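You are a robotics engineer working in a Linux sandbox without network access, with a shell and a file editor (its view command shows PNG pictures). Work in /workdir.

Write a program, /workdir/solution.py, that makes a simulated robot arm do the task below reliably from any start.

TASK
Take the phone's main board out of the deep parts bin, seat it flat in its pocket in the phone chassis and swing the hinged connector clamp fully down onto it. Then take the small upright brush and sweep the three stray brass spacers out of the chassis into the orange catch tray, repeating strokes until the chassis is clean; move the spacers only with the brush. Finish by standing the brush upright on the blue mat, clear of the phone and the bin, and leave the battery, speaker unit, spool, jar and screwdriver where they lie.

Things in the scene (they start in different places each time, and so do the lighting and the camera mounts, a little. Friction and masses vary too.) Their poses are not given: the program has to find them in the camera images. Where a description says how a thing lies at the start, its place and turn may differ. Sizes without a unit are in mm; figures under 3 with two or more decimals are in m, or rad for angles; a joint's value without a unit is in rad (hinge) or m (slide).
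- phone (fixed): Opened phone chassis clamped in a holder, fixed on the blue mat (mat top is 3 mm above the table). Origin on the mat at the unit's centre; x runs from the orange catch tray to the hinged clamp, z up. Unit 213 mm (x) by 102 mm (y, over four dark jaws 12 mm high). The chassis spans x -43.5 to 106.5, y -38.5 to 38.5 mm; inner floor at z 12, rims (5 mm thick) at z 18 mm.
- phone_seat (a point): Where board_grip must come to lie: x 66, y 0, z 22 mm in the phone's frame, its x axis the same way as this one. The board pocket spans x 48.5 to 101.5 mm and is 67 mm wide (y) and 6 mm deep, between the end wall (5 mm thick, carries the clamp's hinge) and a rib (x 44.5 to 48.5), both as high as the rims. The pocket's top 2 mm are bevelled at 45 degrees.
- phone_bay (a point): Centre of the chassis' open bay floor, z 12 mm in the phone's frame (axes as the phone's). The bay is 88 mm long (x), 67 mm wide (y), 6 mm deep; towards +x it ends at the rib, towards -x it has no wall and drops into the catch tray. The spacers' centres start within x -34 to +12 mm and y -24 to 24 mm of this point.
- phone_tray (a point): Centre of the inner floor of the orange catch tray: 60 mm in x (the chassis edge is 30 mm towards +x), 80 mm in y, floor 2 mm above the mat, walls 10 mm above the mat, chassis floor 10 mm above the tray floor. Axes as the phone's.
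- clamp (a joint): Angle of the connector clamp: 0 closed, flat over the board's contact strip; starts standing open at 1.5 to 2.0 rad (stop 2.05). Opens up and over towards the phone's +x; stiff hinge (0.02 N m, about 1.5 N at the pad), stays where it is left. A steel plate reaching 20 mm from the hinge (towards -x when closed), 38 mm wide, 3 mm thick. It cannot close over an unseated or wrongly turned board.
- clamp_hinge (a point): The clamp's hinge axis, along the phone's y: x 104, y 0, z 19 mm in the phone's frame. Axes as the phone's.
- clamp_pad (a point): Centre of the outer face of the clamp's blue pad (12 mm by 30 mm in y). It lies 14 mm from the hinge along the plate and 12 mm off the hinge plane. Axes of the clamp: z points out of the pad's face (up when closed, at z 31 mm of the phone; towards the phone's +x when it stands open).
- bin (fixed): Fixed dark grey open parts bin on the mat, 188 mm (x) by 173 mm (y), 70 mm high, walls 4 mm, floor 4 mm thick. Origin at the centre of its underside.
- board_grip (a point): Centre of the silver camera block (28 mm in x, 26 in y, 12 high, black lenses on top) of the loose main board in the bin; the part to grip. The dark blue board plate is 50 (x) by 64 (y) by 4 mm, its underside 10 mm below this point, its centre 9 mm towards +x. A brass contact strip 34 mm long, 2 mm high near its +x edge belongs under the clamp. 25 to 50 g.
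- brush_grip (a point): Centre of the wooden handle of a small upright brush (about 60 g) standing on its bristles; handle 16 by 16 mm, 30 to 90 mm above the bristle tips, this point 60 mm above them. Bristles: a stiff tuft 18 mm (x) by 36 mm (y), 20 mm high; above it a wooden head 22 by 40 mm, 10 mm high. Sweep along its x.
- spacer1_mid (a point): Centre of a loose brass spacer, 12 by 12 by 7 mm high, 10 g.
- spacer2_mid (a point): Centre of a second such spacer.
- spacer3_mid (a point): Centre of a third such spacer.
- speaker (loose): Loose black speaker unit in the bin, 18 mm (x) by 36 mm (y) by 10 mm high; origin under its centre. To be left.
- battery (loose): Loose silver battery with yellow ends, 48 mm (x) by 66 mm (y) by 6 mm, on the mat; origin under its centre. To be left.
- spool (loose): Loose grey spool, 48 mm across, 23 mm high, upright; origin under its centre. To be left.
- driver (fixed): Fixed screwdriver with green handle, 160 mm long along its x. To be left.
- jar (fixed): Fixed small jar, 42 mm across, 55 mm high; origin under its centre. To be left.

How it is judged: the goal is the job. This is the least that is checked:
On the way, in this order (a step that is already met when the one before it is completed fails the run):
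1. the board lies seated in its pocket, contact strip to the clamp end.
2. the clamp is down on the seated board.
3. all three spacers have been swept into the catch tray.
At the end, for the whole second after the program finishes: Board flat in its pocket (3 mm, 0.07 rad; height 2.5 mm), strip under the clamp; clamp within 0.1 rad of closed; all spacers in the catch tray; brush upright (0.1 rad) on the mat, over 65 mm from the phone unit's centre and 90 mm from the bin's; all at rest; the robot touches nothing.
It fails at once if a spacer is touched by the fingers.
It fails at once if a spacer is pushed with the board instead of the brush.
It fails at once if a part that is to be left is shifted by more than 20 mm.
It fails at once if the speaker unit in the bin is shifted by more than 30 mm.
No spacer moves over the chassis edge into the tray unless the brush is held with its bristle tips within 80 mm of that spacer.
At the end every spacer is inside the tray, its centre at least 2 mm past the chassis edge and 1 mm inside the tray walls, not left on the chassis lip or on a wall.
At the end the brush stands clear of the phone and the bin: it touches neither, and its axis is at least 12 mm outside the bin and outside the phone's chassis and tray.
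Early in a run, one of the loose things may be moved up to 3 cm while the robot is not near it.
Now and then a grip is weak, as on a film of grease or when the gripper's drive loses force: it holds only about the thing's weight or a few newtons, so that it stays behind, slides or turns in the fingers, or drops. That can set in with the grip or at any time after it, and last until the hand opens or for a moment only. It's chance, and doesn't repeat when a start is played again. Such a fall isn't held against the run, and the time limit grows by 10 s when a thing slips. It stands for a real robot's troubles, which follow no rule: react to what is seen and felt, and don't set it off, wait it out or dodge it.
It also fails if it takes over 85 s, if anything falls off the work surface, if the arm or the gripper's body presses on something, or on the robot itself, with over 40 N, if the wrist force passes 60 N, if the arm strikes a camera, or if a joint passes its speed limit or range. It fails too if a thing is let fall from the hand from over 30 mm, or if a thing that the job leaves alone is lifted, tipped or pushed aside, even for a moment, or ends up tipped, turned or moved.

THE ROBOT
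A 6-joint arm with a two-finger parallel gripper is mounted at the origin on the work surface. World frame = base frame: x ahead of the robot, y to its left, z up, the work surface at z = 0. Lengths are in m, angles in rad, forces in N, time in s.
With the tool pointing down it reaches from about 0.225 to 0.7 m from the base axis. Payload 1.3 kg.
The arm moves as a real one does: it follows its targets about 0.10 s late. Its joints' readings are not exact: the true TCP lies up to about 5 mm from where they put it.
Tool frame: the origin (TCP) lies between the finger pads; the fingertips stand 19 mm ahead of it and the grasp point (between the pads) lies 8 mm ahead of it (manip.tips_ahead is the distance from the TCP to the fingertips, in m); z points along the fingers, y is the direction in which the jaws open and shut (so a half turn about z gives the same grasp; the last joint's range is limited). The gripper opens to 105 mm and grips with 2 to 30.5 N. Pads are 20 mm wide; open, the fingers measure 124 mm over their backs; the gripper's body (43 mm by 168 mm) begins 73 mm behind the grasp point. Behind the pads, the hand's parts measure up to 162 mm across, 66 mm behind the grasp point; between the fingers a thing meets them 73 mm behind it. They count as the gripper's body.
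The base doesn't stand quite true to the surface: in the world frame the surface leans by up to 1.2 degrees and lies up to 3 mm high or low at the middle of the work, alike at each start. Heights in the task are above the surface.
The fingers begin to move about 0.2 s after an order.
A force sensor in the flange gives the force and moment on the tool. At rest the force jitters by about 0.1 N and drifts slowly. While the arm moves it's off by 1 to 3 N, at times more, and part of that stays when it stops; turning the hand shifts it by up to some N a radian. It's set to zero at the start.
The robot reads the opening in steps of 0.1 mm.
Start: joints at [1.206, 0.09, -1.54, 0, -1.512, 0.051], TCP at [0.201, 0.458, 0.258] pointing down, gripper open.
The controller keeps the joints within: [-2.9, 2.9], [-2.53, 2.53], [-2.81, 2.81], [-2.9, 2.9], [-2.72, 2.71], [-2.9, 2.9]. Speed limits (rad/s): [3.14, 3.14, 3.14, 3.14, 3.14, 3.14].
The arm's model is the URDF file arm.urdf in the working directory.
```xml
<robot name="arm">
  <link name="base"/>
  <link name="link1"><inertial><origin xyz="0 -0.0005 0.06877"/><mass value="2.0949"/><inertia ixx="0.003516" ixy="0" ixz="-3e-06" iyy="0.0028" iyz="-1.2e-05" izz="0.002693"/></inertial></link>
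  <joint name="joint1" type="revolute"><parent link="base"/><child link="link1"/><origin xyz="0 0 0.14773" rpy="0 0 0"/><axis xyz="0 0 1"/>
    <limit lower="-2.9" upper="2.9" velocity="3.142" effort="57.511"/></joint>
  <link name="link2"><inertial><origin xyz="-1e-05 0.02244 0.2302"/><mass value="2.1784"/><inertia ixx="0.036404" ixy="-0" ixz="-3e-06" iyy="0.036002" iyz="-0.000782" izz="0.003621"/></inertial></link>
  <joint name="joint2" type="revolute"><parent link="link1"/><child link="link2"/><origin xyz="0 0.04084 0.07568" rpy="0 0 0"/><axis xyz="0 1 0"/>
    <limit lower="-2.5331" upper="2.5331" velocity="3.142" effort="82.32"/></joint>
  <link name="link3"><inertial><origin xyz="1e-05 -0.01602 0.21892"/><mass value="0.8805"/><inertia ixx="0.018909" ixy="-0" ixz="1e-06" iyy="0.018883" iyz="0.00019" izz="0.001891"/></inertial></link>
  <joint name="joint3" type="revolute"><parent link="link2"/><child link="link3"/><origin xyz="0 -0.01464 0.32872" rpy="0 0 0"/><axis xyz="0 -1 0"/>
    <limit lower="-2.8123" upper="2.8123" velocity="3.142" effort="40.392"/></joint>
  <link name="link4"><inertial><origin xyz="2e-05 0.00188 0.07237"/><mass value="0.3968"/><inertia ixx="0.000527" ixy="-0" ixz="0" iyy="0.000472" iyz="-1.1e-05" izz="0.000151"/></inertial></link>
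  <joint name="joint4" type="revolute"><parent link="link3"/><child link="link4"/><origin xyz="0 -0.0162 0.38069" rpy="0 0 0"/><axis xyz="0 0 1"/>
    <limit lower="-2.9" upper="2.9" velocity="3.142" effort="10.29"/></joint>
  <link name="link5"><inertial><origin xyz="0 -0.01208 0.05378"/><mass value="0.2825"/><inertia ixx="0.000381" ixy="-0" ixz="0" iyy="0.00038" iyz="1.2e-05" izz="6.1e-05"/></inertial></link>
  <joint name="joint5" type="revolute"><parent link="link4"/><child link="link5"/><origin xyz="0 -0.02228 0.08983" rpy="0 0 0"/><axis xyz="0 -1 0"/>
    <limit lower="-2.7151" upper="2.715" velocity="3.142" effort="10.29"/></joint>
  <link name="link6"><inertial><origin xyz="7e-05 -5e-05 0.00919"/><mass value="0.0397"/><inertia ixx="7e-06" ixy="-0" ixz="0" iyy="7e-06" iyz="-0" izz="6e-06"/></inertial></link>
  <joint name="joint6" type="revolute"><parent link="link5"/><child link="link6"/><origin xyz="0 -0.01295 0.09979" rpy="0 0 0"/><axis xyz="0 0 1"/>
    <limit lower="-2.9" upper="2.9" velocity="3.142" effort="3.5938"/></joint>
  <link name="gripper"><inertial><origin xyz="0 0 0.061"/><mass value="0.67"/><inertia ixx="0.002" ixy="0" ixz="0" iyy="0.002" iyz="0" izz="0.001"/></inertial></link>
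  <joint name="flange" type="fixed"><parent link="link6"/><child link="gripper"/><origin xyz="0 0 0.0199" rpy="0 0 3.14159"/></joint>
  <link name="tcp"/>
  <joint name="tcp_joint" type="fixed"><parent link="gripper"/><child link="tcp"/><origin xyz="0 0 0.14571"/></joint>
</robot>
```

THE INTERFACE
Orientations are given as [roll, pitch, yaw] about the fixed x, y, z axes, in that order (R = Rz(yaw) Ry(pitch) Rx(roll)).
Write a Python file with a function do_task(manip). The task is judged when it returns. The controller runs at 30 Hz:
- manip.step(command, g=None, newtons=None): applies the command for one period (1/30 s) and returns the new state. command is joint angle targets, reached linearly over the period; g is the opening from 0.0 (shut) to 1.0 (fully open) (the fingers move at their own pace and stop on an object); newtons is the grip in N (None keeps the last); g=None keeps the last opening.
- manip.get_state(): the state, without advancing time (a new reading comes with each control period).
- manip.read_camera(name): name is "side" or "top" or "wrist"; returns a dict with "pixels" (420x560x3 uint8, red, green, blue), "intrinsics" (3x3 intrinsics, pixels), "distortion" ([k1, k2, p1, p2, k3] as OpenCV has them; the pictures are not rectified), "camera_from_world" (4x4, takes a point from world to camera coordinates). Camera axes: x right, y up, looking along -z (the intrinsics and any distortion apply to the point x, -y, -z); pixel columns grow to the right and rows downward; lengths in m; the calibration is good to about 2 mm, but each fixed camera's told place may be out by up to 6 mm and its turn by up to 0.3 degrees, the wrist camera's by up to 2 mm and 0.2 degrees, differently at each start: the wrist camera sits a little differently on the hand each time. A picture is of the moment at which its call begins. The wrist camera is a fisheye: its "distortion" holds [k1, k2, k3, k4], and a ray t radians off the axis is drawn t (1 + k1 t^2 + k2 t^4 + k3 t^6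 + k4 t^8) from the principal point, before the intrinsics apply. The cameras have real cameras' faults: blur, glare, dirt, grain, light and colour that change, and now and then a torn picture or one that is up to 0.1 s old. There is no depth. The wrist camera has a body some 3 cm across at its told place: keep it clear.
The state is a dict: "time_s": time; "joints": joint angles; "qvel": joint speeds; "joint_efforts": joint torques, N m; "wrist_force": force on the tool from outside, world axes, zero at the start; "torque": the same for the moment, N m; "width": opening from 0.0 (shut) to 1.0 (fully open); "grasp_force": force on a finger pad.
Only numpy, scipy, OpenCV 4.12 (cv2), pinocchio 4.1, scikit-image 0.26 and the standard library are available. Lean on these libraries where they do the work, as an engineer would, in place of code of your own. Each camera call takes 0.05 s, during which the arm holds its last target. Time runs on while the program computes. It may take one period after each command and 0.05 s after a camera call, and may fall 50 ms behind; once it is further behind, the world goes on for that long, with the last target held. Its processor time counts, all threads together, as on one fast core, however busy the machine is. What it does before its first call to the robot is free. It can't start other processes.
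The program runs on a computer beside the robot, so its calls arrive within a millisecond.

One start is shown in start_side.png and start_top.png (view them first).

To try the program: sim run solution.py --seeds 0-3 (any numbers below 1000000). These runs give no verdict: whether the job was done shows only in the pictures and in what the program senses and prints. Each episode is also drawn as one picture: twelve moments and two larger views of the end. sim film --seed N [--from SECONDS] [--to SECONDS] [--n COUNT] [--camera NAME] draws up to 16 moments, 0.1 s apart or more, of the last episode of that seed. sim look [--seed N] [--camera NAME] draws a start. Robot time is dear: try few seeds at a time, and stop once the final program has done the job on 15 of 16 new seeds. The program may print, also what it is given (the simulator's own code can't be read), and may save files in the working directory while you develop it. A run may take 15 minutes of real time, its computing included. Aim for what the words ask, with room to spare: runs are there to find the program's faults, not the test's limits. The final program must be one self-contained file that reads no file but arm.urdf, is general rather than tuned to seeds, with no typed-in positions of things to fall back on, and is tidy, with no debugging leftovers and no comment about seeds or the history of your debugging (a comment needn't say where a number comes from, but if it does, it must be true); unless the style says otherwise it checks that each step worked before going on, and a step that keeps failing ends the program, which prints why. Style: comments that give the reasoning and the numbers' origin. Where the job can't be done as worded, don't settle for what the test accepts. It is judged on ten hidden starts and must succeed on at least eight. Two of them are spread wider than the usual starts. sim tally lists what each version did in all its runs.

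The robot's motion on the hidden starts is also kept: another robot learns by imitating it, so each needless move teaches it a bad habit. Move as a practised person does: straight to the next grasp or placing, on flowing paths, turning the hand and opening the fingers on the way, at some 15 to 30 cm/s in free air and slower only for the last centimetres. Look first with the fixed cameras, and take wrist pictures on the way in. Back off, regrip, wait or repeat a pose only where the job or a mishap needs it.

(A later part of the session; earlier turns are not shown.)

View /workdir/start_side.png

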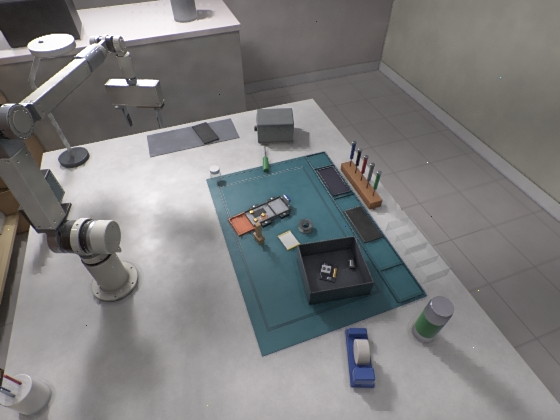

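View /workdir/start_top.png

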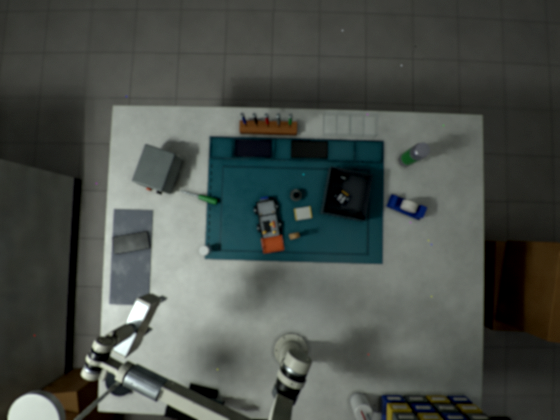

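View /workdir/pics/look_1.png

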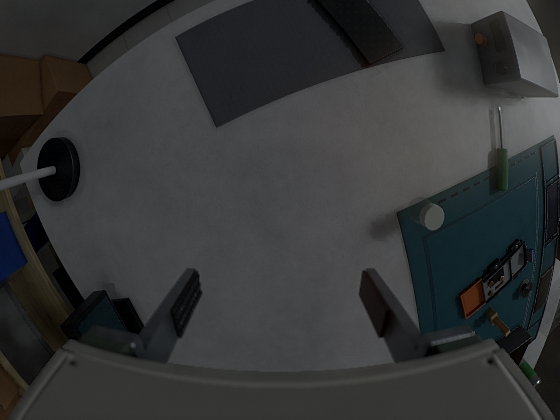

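```bash
cd /workdir; mkdir -p data dev; cat > dev/snap.py <<'E'
import numpy as np, pickle, os, time
def do_task(manip):
    d={}
    s=manip.get_state(); d['state']=s
    for n in ['top','side','wrist','top','side']:
        d.setdefault(n,[]).append(manip.read_camera(n))
    d['tips']=manip.tips_ahead
    print(s, manip.tips_ahead, [a for a in dir(manip) if a[0]!='_'], os.getcwd())
    for n in ['top','side','wrist']:
        print(n,{k:v for k,v in d[n][0].items() if k!='pixels'}); print(np.linalg.inv(d[n][0]['camera_from_world']))
    pickle.dump(d,open('/workdir/data/snap_%d.pkl'%time.time_ns(),'wb'))
E
time sim run dev/snap.py --seeds 0-1; ls data pics
```

```text
seed 0: ran (1.55 s)
  peaks (forces smoothed over 0.04 s; joint_speed as a share of its limit): {'wrist_N': 0.02, 'joint_speed': 0.0}
  printed:
    {'time_s': 0.0, 'joints': array([ 1.20649900e+00,  9.09425152e-02, -1.54186447e+00,  1.23850880e-04,
           -1.51149467e+00,  5.04802317e-02]), 'qvel': array([ 0.00051936, -0.00065707, -0.00110907, -0.00048093, -0.00098839,
           -0.00050274]), 'joint_efforts': array([-7.11000947e-02, -9.23594178e+00,  8.23102696e+00, -3.67302438e-01,
           -2.08828695e-02,  8.72940666e-03]), 'wrist_force': array([0., 0., 0.]), 'torque': array([-4.15078871e-05, -5.84029232e-04,  3.53285356e-04]), 'grasp_force': 0.0, 'width': 1.0002855511136493} 0.019 ['PlanningError', 'get_state', 'read_camera', 'step', 'tips_ahead'] /workdir
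    top {'intrinsics': array([[291.75,   0.  , 282.  ],
           [  0.  , 291.75, 217.  ],
           [  0.  ,   0.  ,   1.  ]]), 'distortion': array([-0.0317,  0.    ,  0.    ,  0.    ,  0.    ]), 'camera_from_world': array([[-0.00736902, -0.9999583 , -0.00539496,  0.03550999],
           [ 0.99851878, -0.00764904,  0.05386777, -0.56955573],
           [-0.05390679, -0.00499002,  0.9985335 , -1.17741324],
           [ 0.        ,  0.        ,  0.        ,  1.        ]])}
    [[-0.00736902  0.99851878 -0.05390679  0.5055032 ]
     [-0.9999583  -0.00764904 -0.00499002  0.02527664]
     [-0.00539496  0.05386777  0.9985335   1.20655884]
     [ 0.          0.          0.          1.        ]]
    side {'intrinsics': array([[343.7175 ,   0.     , 281.565  ],
           [  0.     , 343.1925 , 212.78125],
           [  0.     ,   0.     ,   1.     ]]), 'distortion': array([-0.05363,  0.0599 ,  0.00045,  0.00134, -0.0205 ]), 'camera_from_world': array([[ 0.94282414, -0.333252  , -0.00507467, -0.52425637],
           [ 0.2476282 ,  0.69022711,  0.67990206, -0.20783598],
           [-0.22307605, -0.6422847 ,  0.73328537, -1.03937146],
           [ 0.        ,  0.        ,  0.        ,  1.        ]])}
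    [[ 0.94282414  0.2476282  -0.22307605  0.31388873]
     [-0.333252    0.69022711 -0.6422847  -0.69882784]
     [-0.00507467  0.67990206  0.73328537  0.90080357]
     [ 0.          0.          0.          1.        ]]
    wrist {'intrinsics': array([[261.4605,   0.    , 280.641 ],
           [  0.    , 261.6005, 228.2495],
           [  0.    ,   0.    ,   1.    ]]), 'distortion': array([-0.02595,  0.00918, -0.00904,  0.00215]), 'camera_from_world': array([[ 9.14528799e-01, -4.04520254e-01, -6.63571850e-04,
             2.26073035e-03],
           [ 3.83519332e-01,  8.67569812e-01, -3.16599973e-01,
            -4.32402572e-01],
           [ 1.28646796e-01,  2.89285300e-01,  9.48558916e-01,
            -5.46853641e-01],
           [ 0.00000000e+00,  0.00000000e+00,  0.00000000e+00,
             1.00000000e+00]])}
    [[ 9.14528799e-01  3.83519332e-01  1.28646796e-01  2.34118211e-01]
     [-4.04520254e-01  8.67569812e-01  2.89285300e-01  5.34250649e-01]
     [-6.63571850e-04 -3.16599973e-01  9.48558916e-01  3.81825754e-01]
     [ 0.00000000e+00  0.00000000e+00  0.00000000e+00  1.00000000e+00]]
seed 1: ran (1.55 s)
  peaks (forces smoothed over 0.04 s; joint_speed as a share of its limit): {'wrist_N': 0.02, 'joint_speed': 0.0}
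  printed:
    {'time_s': 0.0, 'joints': array([ 1.20650827e+00,  9.09510146e-02, -1.54187741e+00,  1.14619393e-04,
           -1.51149205e+00,  5.05047625e-02]), 'qvel': array([-4.03238199e-04, -6.70482869e-06, -9.12292383e-04,  1.88075605e-05,
            1.57890347e-03,  6.61360627e-04]), 'joint_efforts': array([-6.63765002e-02, -9.26450532e+00,  8.24180784e+00, -3.64067583e-01,
            3.18751701e-03,  2.03009214e-02]), 'wrist_force': array([0., 0., 0.]), 'torque': array([0.00676923, 0.00451256, 0.00255072]), 'grasp_force': 0.0, 'width': 1.0002855511136493} 0.019 ['PlanningError', 'get_state', 'read_camera', 'step', 'tips_ahead'] /workdir
    top {'intrinsics': array([[291.75,   0.  , 282.  ],
           [  0.  , 291.75, 217.  ],
           [  0.  ,   0.  ,   1.  ]]), 'distortion': array([-0.0317,  0.    ,  0.    ,  0.    ,  0.    ]), 'camera_from_world': array([[-0.0202004 , -0.99974965, -0.00962236,  0.05735495],
           [ 0.99775181, -0.02077329,  0.06371651, -0.56455972],
           [-0.06390044, -0.00831363,  0.99792165, -1.19379379],
           [ 0.        ,  0.        ,  0.        ,  1.        ]])}
    [[-0.0202004   0.99775181 -0.06390044  0.48816512]
     [-0.99974965 -0.02077329 -0.00831363  0.03568806]
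     [-0.00962236  0.06371651  0.99792165  1.22783633]
     [ 0.          0.          0.          1.        ]]
    side {'intrinsics': array([[343.7175 ,   0.     , 281.565  ],
           [  0.     , 343.1925 , 212.78125],
           [  0.     ,   0.     ,   1.     ]]), 'distortion': array([-0.05363,  0.0599 ,  0.00045,  0.00134, -0.0205 ]), 'camera_from_world': array([[ 0.93356333, -0.35723454, -0.02903426, -0.51072769],
           [ 0.28309951,  0.68529082,  0.67099267, -0.23379735],
           [-0.21980485, -0.63463374,  0.7408953 , -1.0437181 ],
           [ 0.        ,  0.        ,  0.        ,  1.        ]])}
    [[ 0.93356333  0.28309951 -0.21980485  0.31357026]
     [-0.35723454  0.68529082 -0.63463374 -0.68460911]
     [-0.02903426  0.67099267  0.7408953   0.91533355]
     [ 0.          0.          0.          1.        ]]
    wrist {'intrinsics': array([[261.4605,   0.    , 280.641 ],
           [  0.    , 261.6005, 228.2495],
           [  0.    ,   0.    ,   1.    ]]), 'distortion': array([-0.02595,  0.00918, -0.00904,  0.00215]), 'camera_from_world': array([[ 9.14528799e-01, -4.04520254e-01, -6.63571850e-04,
             2.26049121e-03],
           [ 3.83519332e-01,  8.67569812e-01, -3.16599973e-01,
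            -4.32402587e-01],
           [ 1.28646796e-01,  2.89285300e-01,  9.48558916e-01,
            -5.46853485e-01],
           [ 0.00000000e+00,  0.00000000e+00,  0.00000000e+00,
             1.00000000e+00]])}
    [[ 9.14528799e-01  3.83519332e-01  1.28646796e-01  2.34118416e-01]
     [-4.04520254e-01  8.67569812e-01  2.89285300e-01  5.34250520e-01]
     [-6.63571850e-04 -3.16599973e-01  9.48558916e-01  3.81825602e-01]
     [ 0.00000000e+00  0.00000000e+00  0.00000000e+00  1.00000000e+00]]
2 run
data:
snap_1799213351972371384.pkl
snap_1799213352603247316.pkl

pics:
look_1.png

real	0m2.797s
user	0m0.022s
sys	0m0.005s
```

```bash
cd /workdir; cat > dev/k.py <<'E'
import numpy as np, pickle, glob, pinocchio as pin
np.set_printoptions(precision=4,suppress=True)
m=pin.buildModelFromUrdf('arm.urdf'); d=m.createData(); f=m.getFrameId('tcp')
D=pickle.load(open(sorted(glob.glob('data/snap*'))[0],'rb'))
pin.framesForwardKinematics(m,d,D['state']['joints']); T=d.oMf[f].homogeneous
print(T); print(np.linalg.inv(T)@np.linalg.inv(D['wrist'][0]['camera_from_world']))
E
python3 dev/k.py
for s in 2 3 4 5 6 7 8 9 10 11 12 13; do sim look --seed $s --camera top >/dev/null; done
python3 -c "
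import cv2,numpy as np
ims=[cv2.imread(f'pics/look_{s}.png') for s in range(2,14)]
print(ims[0].shape)
ims=[cv2.resize(i[110:290,180:410],None,fx=2.2,fy=2.2,interpolation=cv2.INTER_CUBIC) for i in ims]
cv2.imwrite('pics/m.png',np.vstack([np.hstack(ims[i:i+4]) for i in (0,4,8)]))"
```

View /workdir/pics/m.png

```text
[[ 0.403   0.9152 -0.0011  0.2012]
 [ 0.9152 -0.403  -0.0025  0.457 ]
 [-0.0027  0.     -1.      0.2562]
 [ 0.      0.      0.      1.    ]]
[[-0.0017  0.9494  0.314   0.0836]
 [ 1.      0.0014  0.0012 -0.001 ]
 [ 0.0007  0.314  -0.9494 -0.1259]
 [ 0.      0.      0.      1.    ]]
(420, 560, 3)
```

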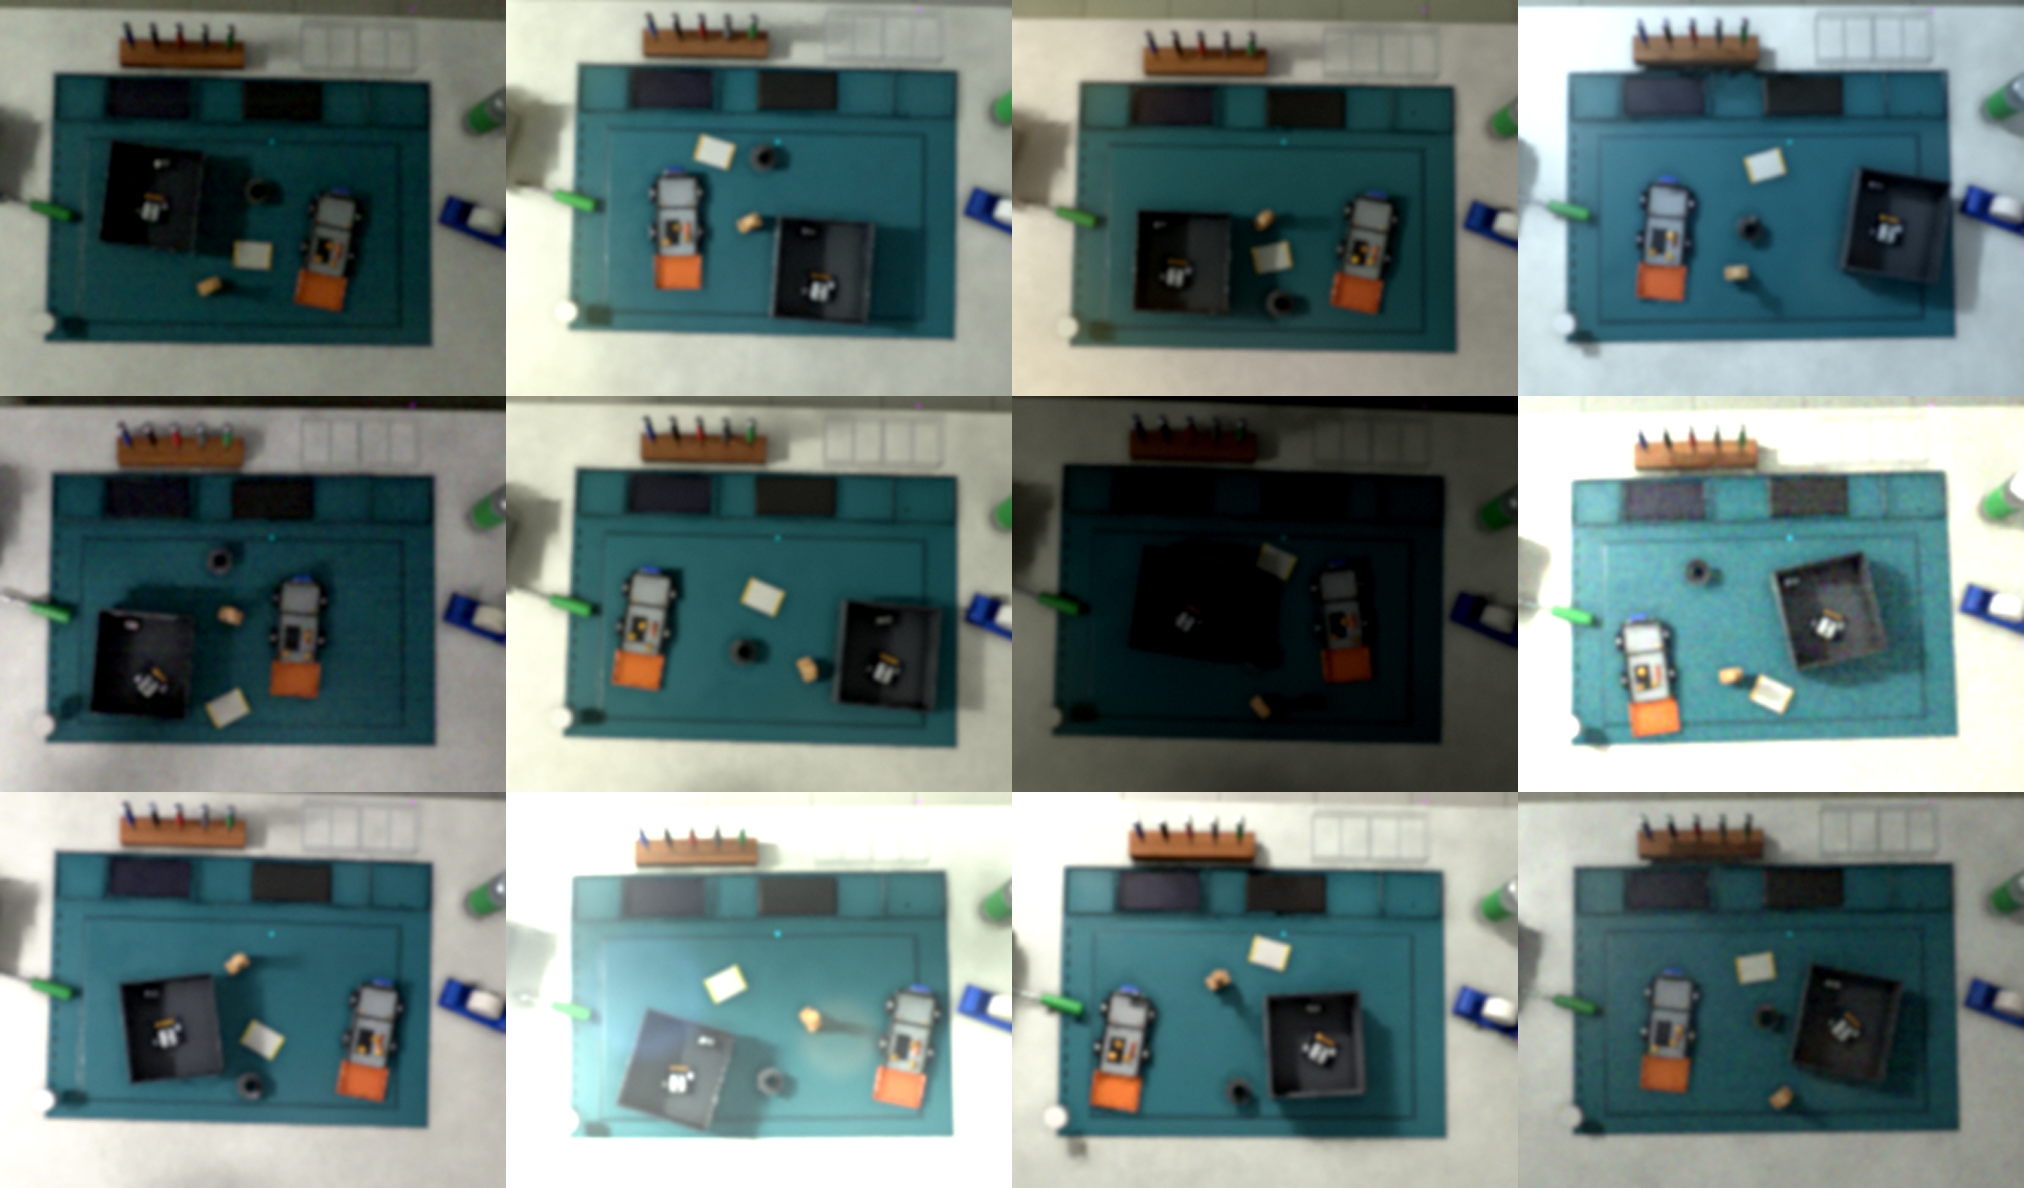

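```bash
cd /workdir; cat > dev/common.py <<'E'
import numpy as np, cv2, pinocchio as pin
M=pin.buildModelFromUrdf('/workdir/arm.urdf'); Dd=M.createData(); F=M.getFrameId('tcp')
def fk(q):
    pin.framesForwardKinematics(M,Dd,q); return Dd.oMf[F].homogeneous.copy()
def Rdown(y):
    c,s=np.cos(y),np.sin(y); return np.array([[c,s,0],[s,-c,0],[0,0,-1.]])
def ik(p,R,q):
    q=q.copy()
    for i in range(30):
        T=fk(q); e=np.r_[p-T[:3,3],pin.log3(R@T[:3,:3].T)]
        if np.abs(e).max()<1e-6: break
        J=pin.computeFrameJacobian(M,Dd,q,F,pin.LOCAL_WORLD_ALIGNED)
        q+=np.linalg.solve(J.T@J+1e-6*np.eye(6),J.T@e)
    return q
def project(c,P):
    T=c['camera_from_world']; X=P@T[:3,:3].T+T[:3,3]; x,y,z=X[...,0],-X[...,1],-X[...,2]; k=c['distortion'];K=c['intrinsics']
    if len(k)==4:
        r=np.hypot(x,y)+1e-12; t=np.arctan2(r,z); t2=t*t; s=t*(1+t2*(k[0]+t2*(k[1]+t2*(k[2]+t2*k[3]))))/r; u,v=x*s,y*s
    else:
        x,y=x/z,y/z; r2=x*x+y*y; s=1+r2*(k[0]+r2*(k[1]+r2*k[4])); u=x*s+2*k[2]*x*y+k[3]*(r2+2*x*x); v=y*s+k[2]*(r2+2*y*y)+2*k[3]*x*y
    return np.stack([K[0,0]*u+K[0,2],K[1,1]*v+K[1,2]],-1)
def ortho(c,cx,cy,z,hx,hy,res,yaw=0):
    a=np.arange(hx,-hx,-res); b=np.arange(hy,-hy,-res); A,B=np.meshgrid(a,b,indexing='ij')
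    co,si=np.cos(yaw),np.sin(yaw)
    P=np.stack([cx+co*A-si*B,cy+si*A+co*B,np.full_like(A,z)],-1); uv=project(c,P).astype(np.float32)
    return cv2.remap(c['pixels'],uv[...,0],uv[...,1],cv2.INTER_CUBIC),P
E
cat > dev/o.py <<'E'
import sys; sys.path.insert(0,'dev')
from common import *; import pickle,glob
rows=[]
for f in sorted(glob.glob('data/snap*')):
    D=pickle.load(open(f,'rb'))
    rows.append(np.hstack([ortho(D[n][0],.5,0,.015,.25,.4,.001)[0] for n in('top','side')]))
cv2.imwrite('pics/m.png',np.vstack(rows)[...,::-1])
E
python3 dev/o.py
```

View /workdir/pics/m.png

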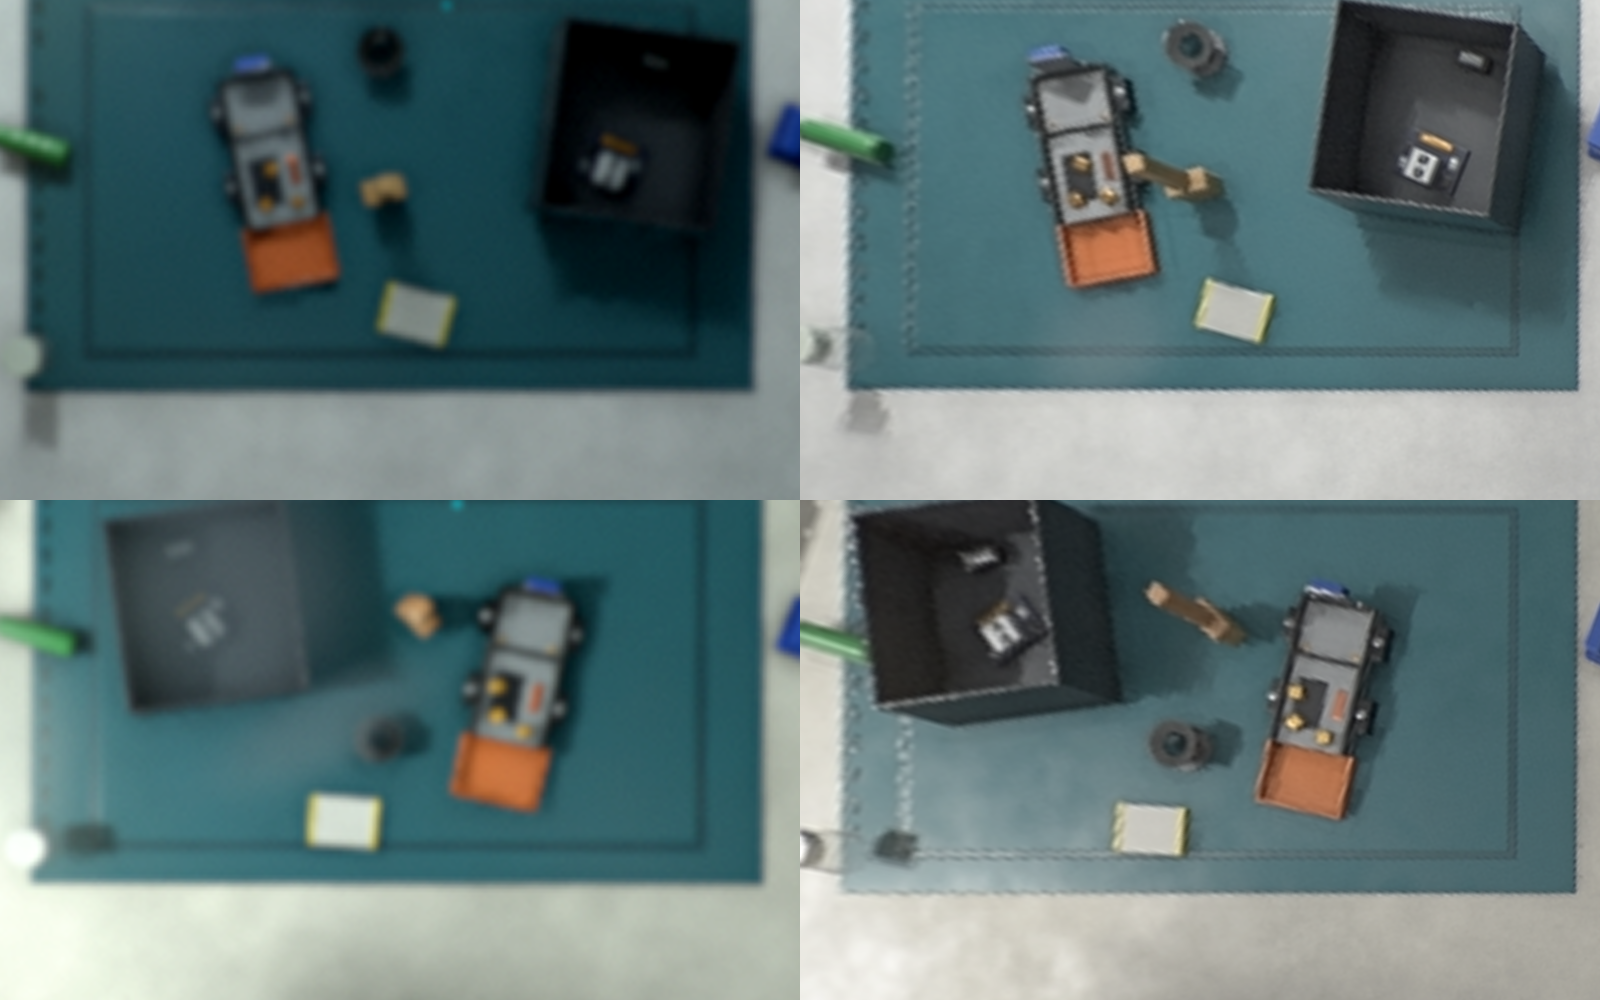

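```bash
cd /workdir; cat > dev/survey.py <<'E'
import sys; sys.path.insert(0,'/workdir/dev')
import pickle,time
exec(open('/workdir/dev/common.py').read())
def do_task(manip):
    log=[]; tr=[]
    c=manip.read_camera('top'); s0=np.linalg.inv(c['camera_from_world'])[0,3]>.5
    ph,bo,br=((.57,.125,.19),(.58,-.215,-.25),(.56,.015,0)) if s0 else ((.56,-.115,-.2),(.625,.195,.55),(.635,-.02,0))
    st=dict(q=manip.get_state()['joints'].copy()); T=fk(st['q']); st['p']=np.r_[T[:3,3],np.arctan2(T[1,0],T[0,0])]
    def go(p,g=None,v=.25):
        p=np.array(p,float); n=int(30*max(.5,1.6*np.linalg.norm((p-st['p'])*[1,1,1,.15])/v))
        for i in range(1,n+9):
            u=min(1,i/n); u=u*u*(3-2*u); x=st['p']+(p-st['p'])*u
            st['q']=ik(x[:3],Rdown(x[3]),st['q']); s=manip.step(st['q'],g); tr.append((st['q'],s))
        st['p']=p
    def pic(n):
        s=manip.get_state(); log.append((n,s,manip.read_camera('wrist')))
    go((ph[0],ph[1],.18,ph[2]),.5); pic('ph')
    go((ph[0]+.04,ph[1],.11,ph[2])); pic('ph')
    go((ph[0]+.065,ph[1]+.065*ph[2],.07,ph[2]),0); pic('ph')
    go((ph[0],ph[1],.07,ph[2]),.25); pic('ph')
    go((ph[0],ph[1],.16,ph[2]),.5)
    go((br[0],br[1],.18,0)); pic('br')
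    go((br[0],br[1],.135,0)); pic('br')
    go((bo[0],bo[1],.16,bo[2])); pic('bo')
    go((bo[0],bo[1],.10,bo[2])); pic('bo')
    go((bo[0],bo[1],.06,bo[2])); pic('bo')
    pickle.dump((log,tr),open('/workdir/data/survey_%d.pkl'%(0 if s0 else 1),'wb'))
E
sim run dev/survey.py --seeds 0-1
python3 -c "
import pickle,cv2,numpy as np
for s in (0,1):
    log,_=pickle.load(open(f'data/survey_{s}.pkl','rb'))
    ims=[l[2]['pixels'][...,::-1] for l in log]
    cv2.imwrite(f'pics/m{s}.png',np.vstack([np.hstack(ims[i:i+3]) for i in (0,3,6)]))"
```

View /workdir/pics/m0.png

View /workdir/pics/m1.png

```text
seed 0: ran (13.6 s)
  peaks (forces smoothed over 0.04 s; joint_speed as a share of its limit): {'wrist_N': 0.97, 'joint_speed': 0.25}
seed 1: ran (14.83 s)
  peaks (forces smoothed over 0.04 s; joint_speed as a share of its limit): {'wrist_N': 1.38, 'joint_speed': 0.25}
seed 0 drawn, picture: /workdir/pics/film_4_0.png
seed 1 drawn, picture: /workdir/pics/film_4_1.png
2 run
```

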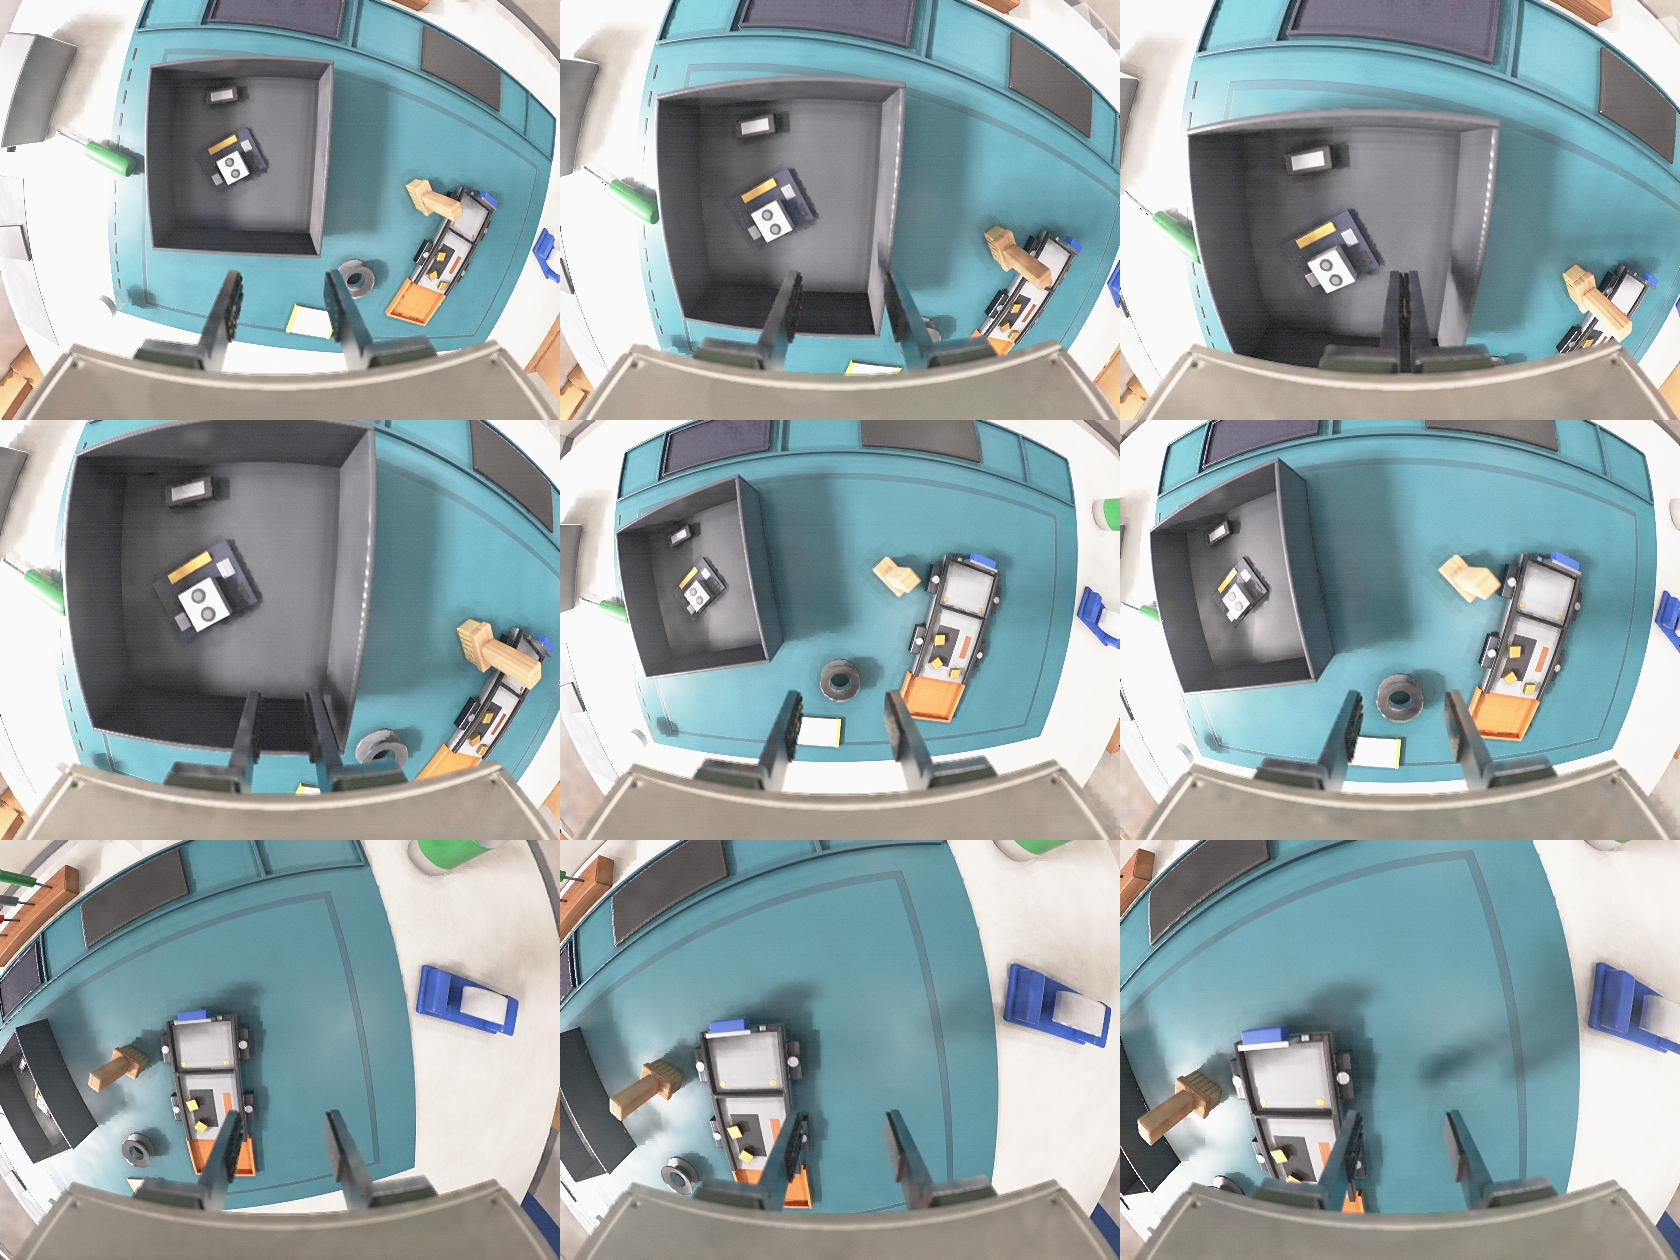

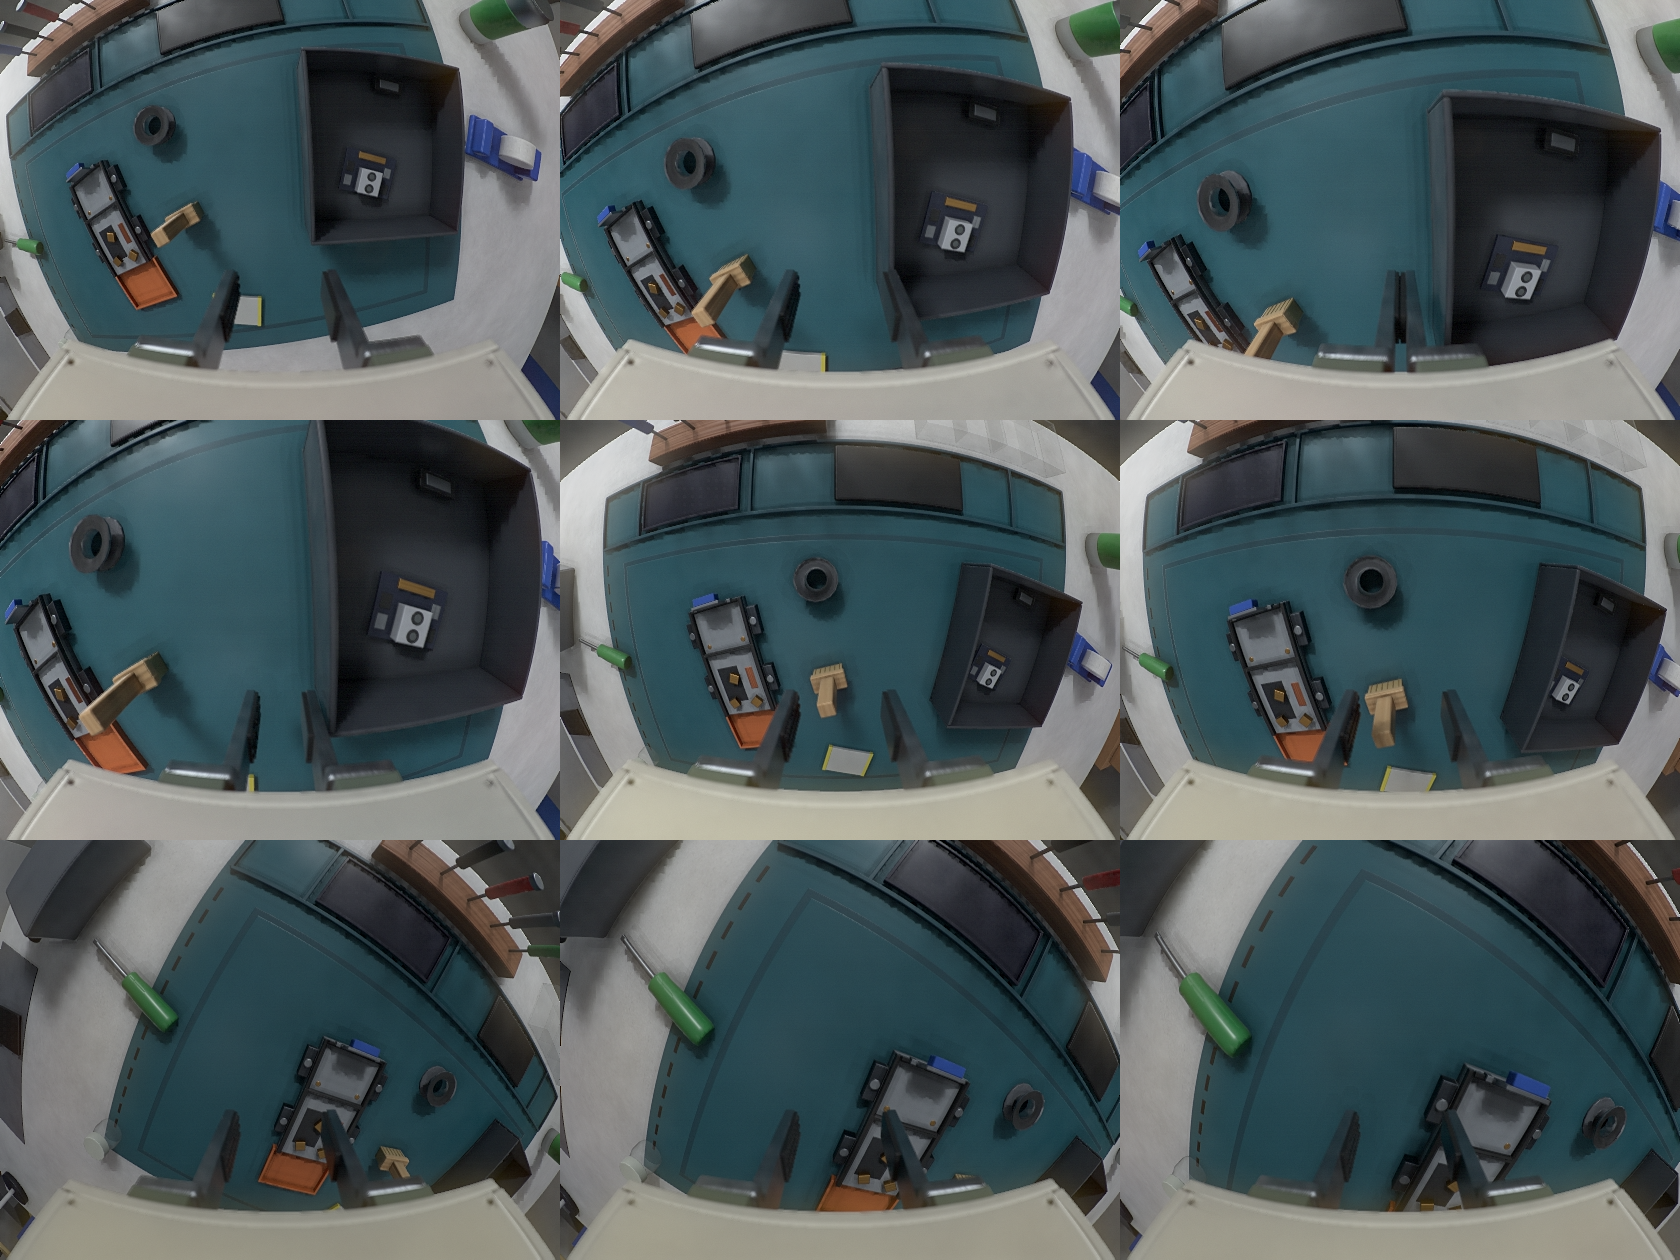

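```bash
cd /workdir; mv data/survey_0.pkl data/surveyx_0.pkl; mv data/survey_1.pkl data/surveyx_1.pkl; sed -i 's/ if s0 else ((.56,-.115/ if not s0 else ((.56,-.115/' dev/survey.py; sim run dev/survey.py --seeds 0-1
python3 -c "
import pickle,cv2,numpy as np
for s in (0,1):
    log,_=pickle.load(open(f'data/survey_{s}.pkl','rb'))
    ims=[cv2.resize(l[2]['pixels'][130:380,170:390,::-1],None,fx=2.2,fy=2.2,interpolation=cv2.INTER_CUBIC) for l in log]
    ims=[ims[i] for i in (0,1,2,3,4,5,7,8)]
    cv2.imwrite(f'pics/m{s}.png',np.vstack([np.hstack(ims[i:i+4]) for i in (0,4)]))"
```

View /workdir/pics/m0.png

View /workdir/pics/m1.png

```text
seed 0: ran (14.83 s)
  peaks (forces smoothed over 0.04 s; joint_speed as a share of its limit): {'wrist_N': 0.98, 'joint_speed': 0.25}
seed 1: ran (13.6 s)
  peaks (forces smoothed over 0.04 s; joint_speed as a share of its limit): {'wrist_N': 0.98, 'joint_speed': 0.25}
seed 0 drawn, picture: /workdir/pics/film_6_0.png
seed 1 drawn, picture: /workdir/pics/film_6_1.png
2 run
```

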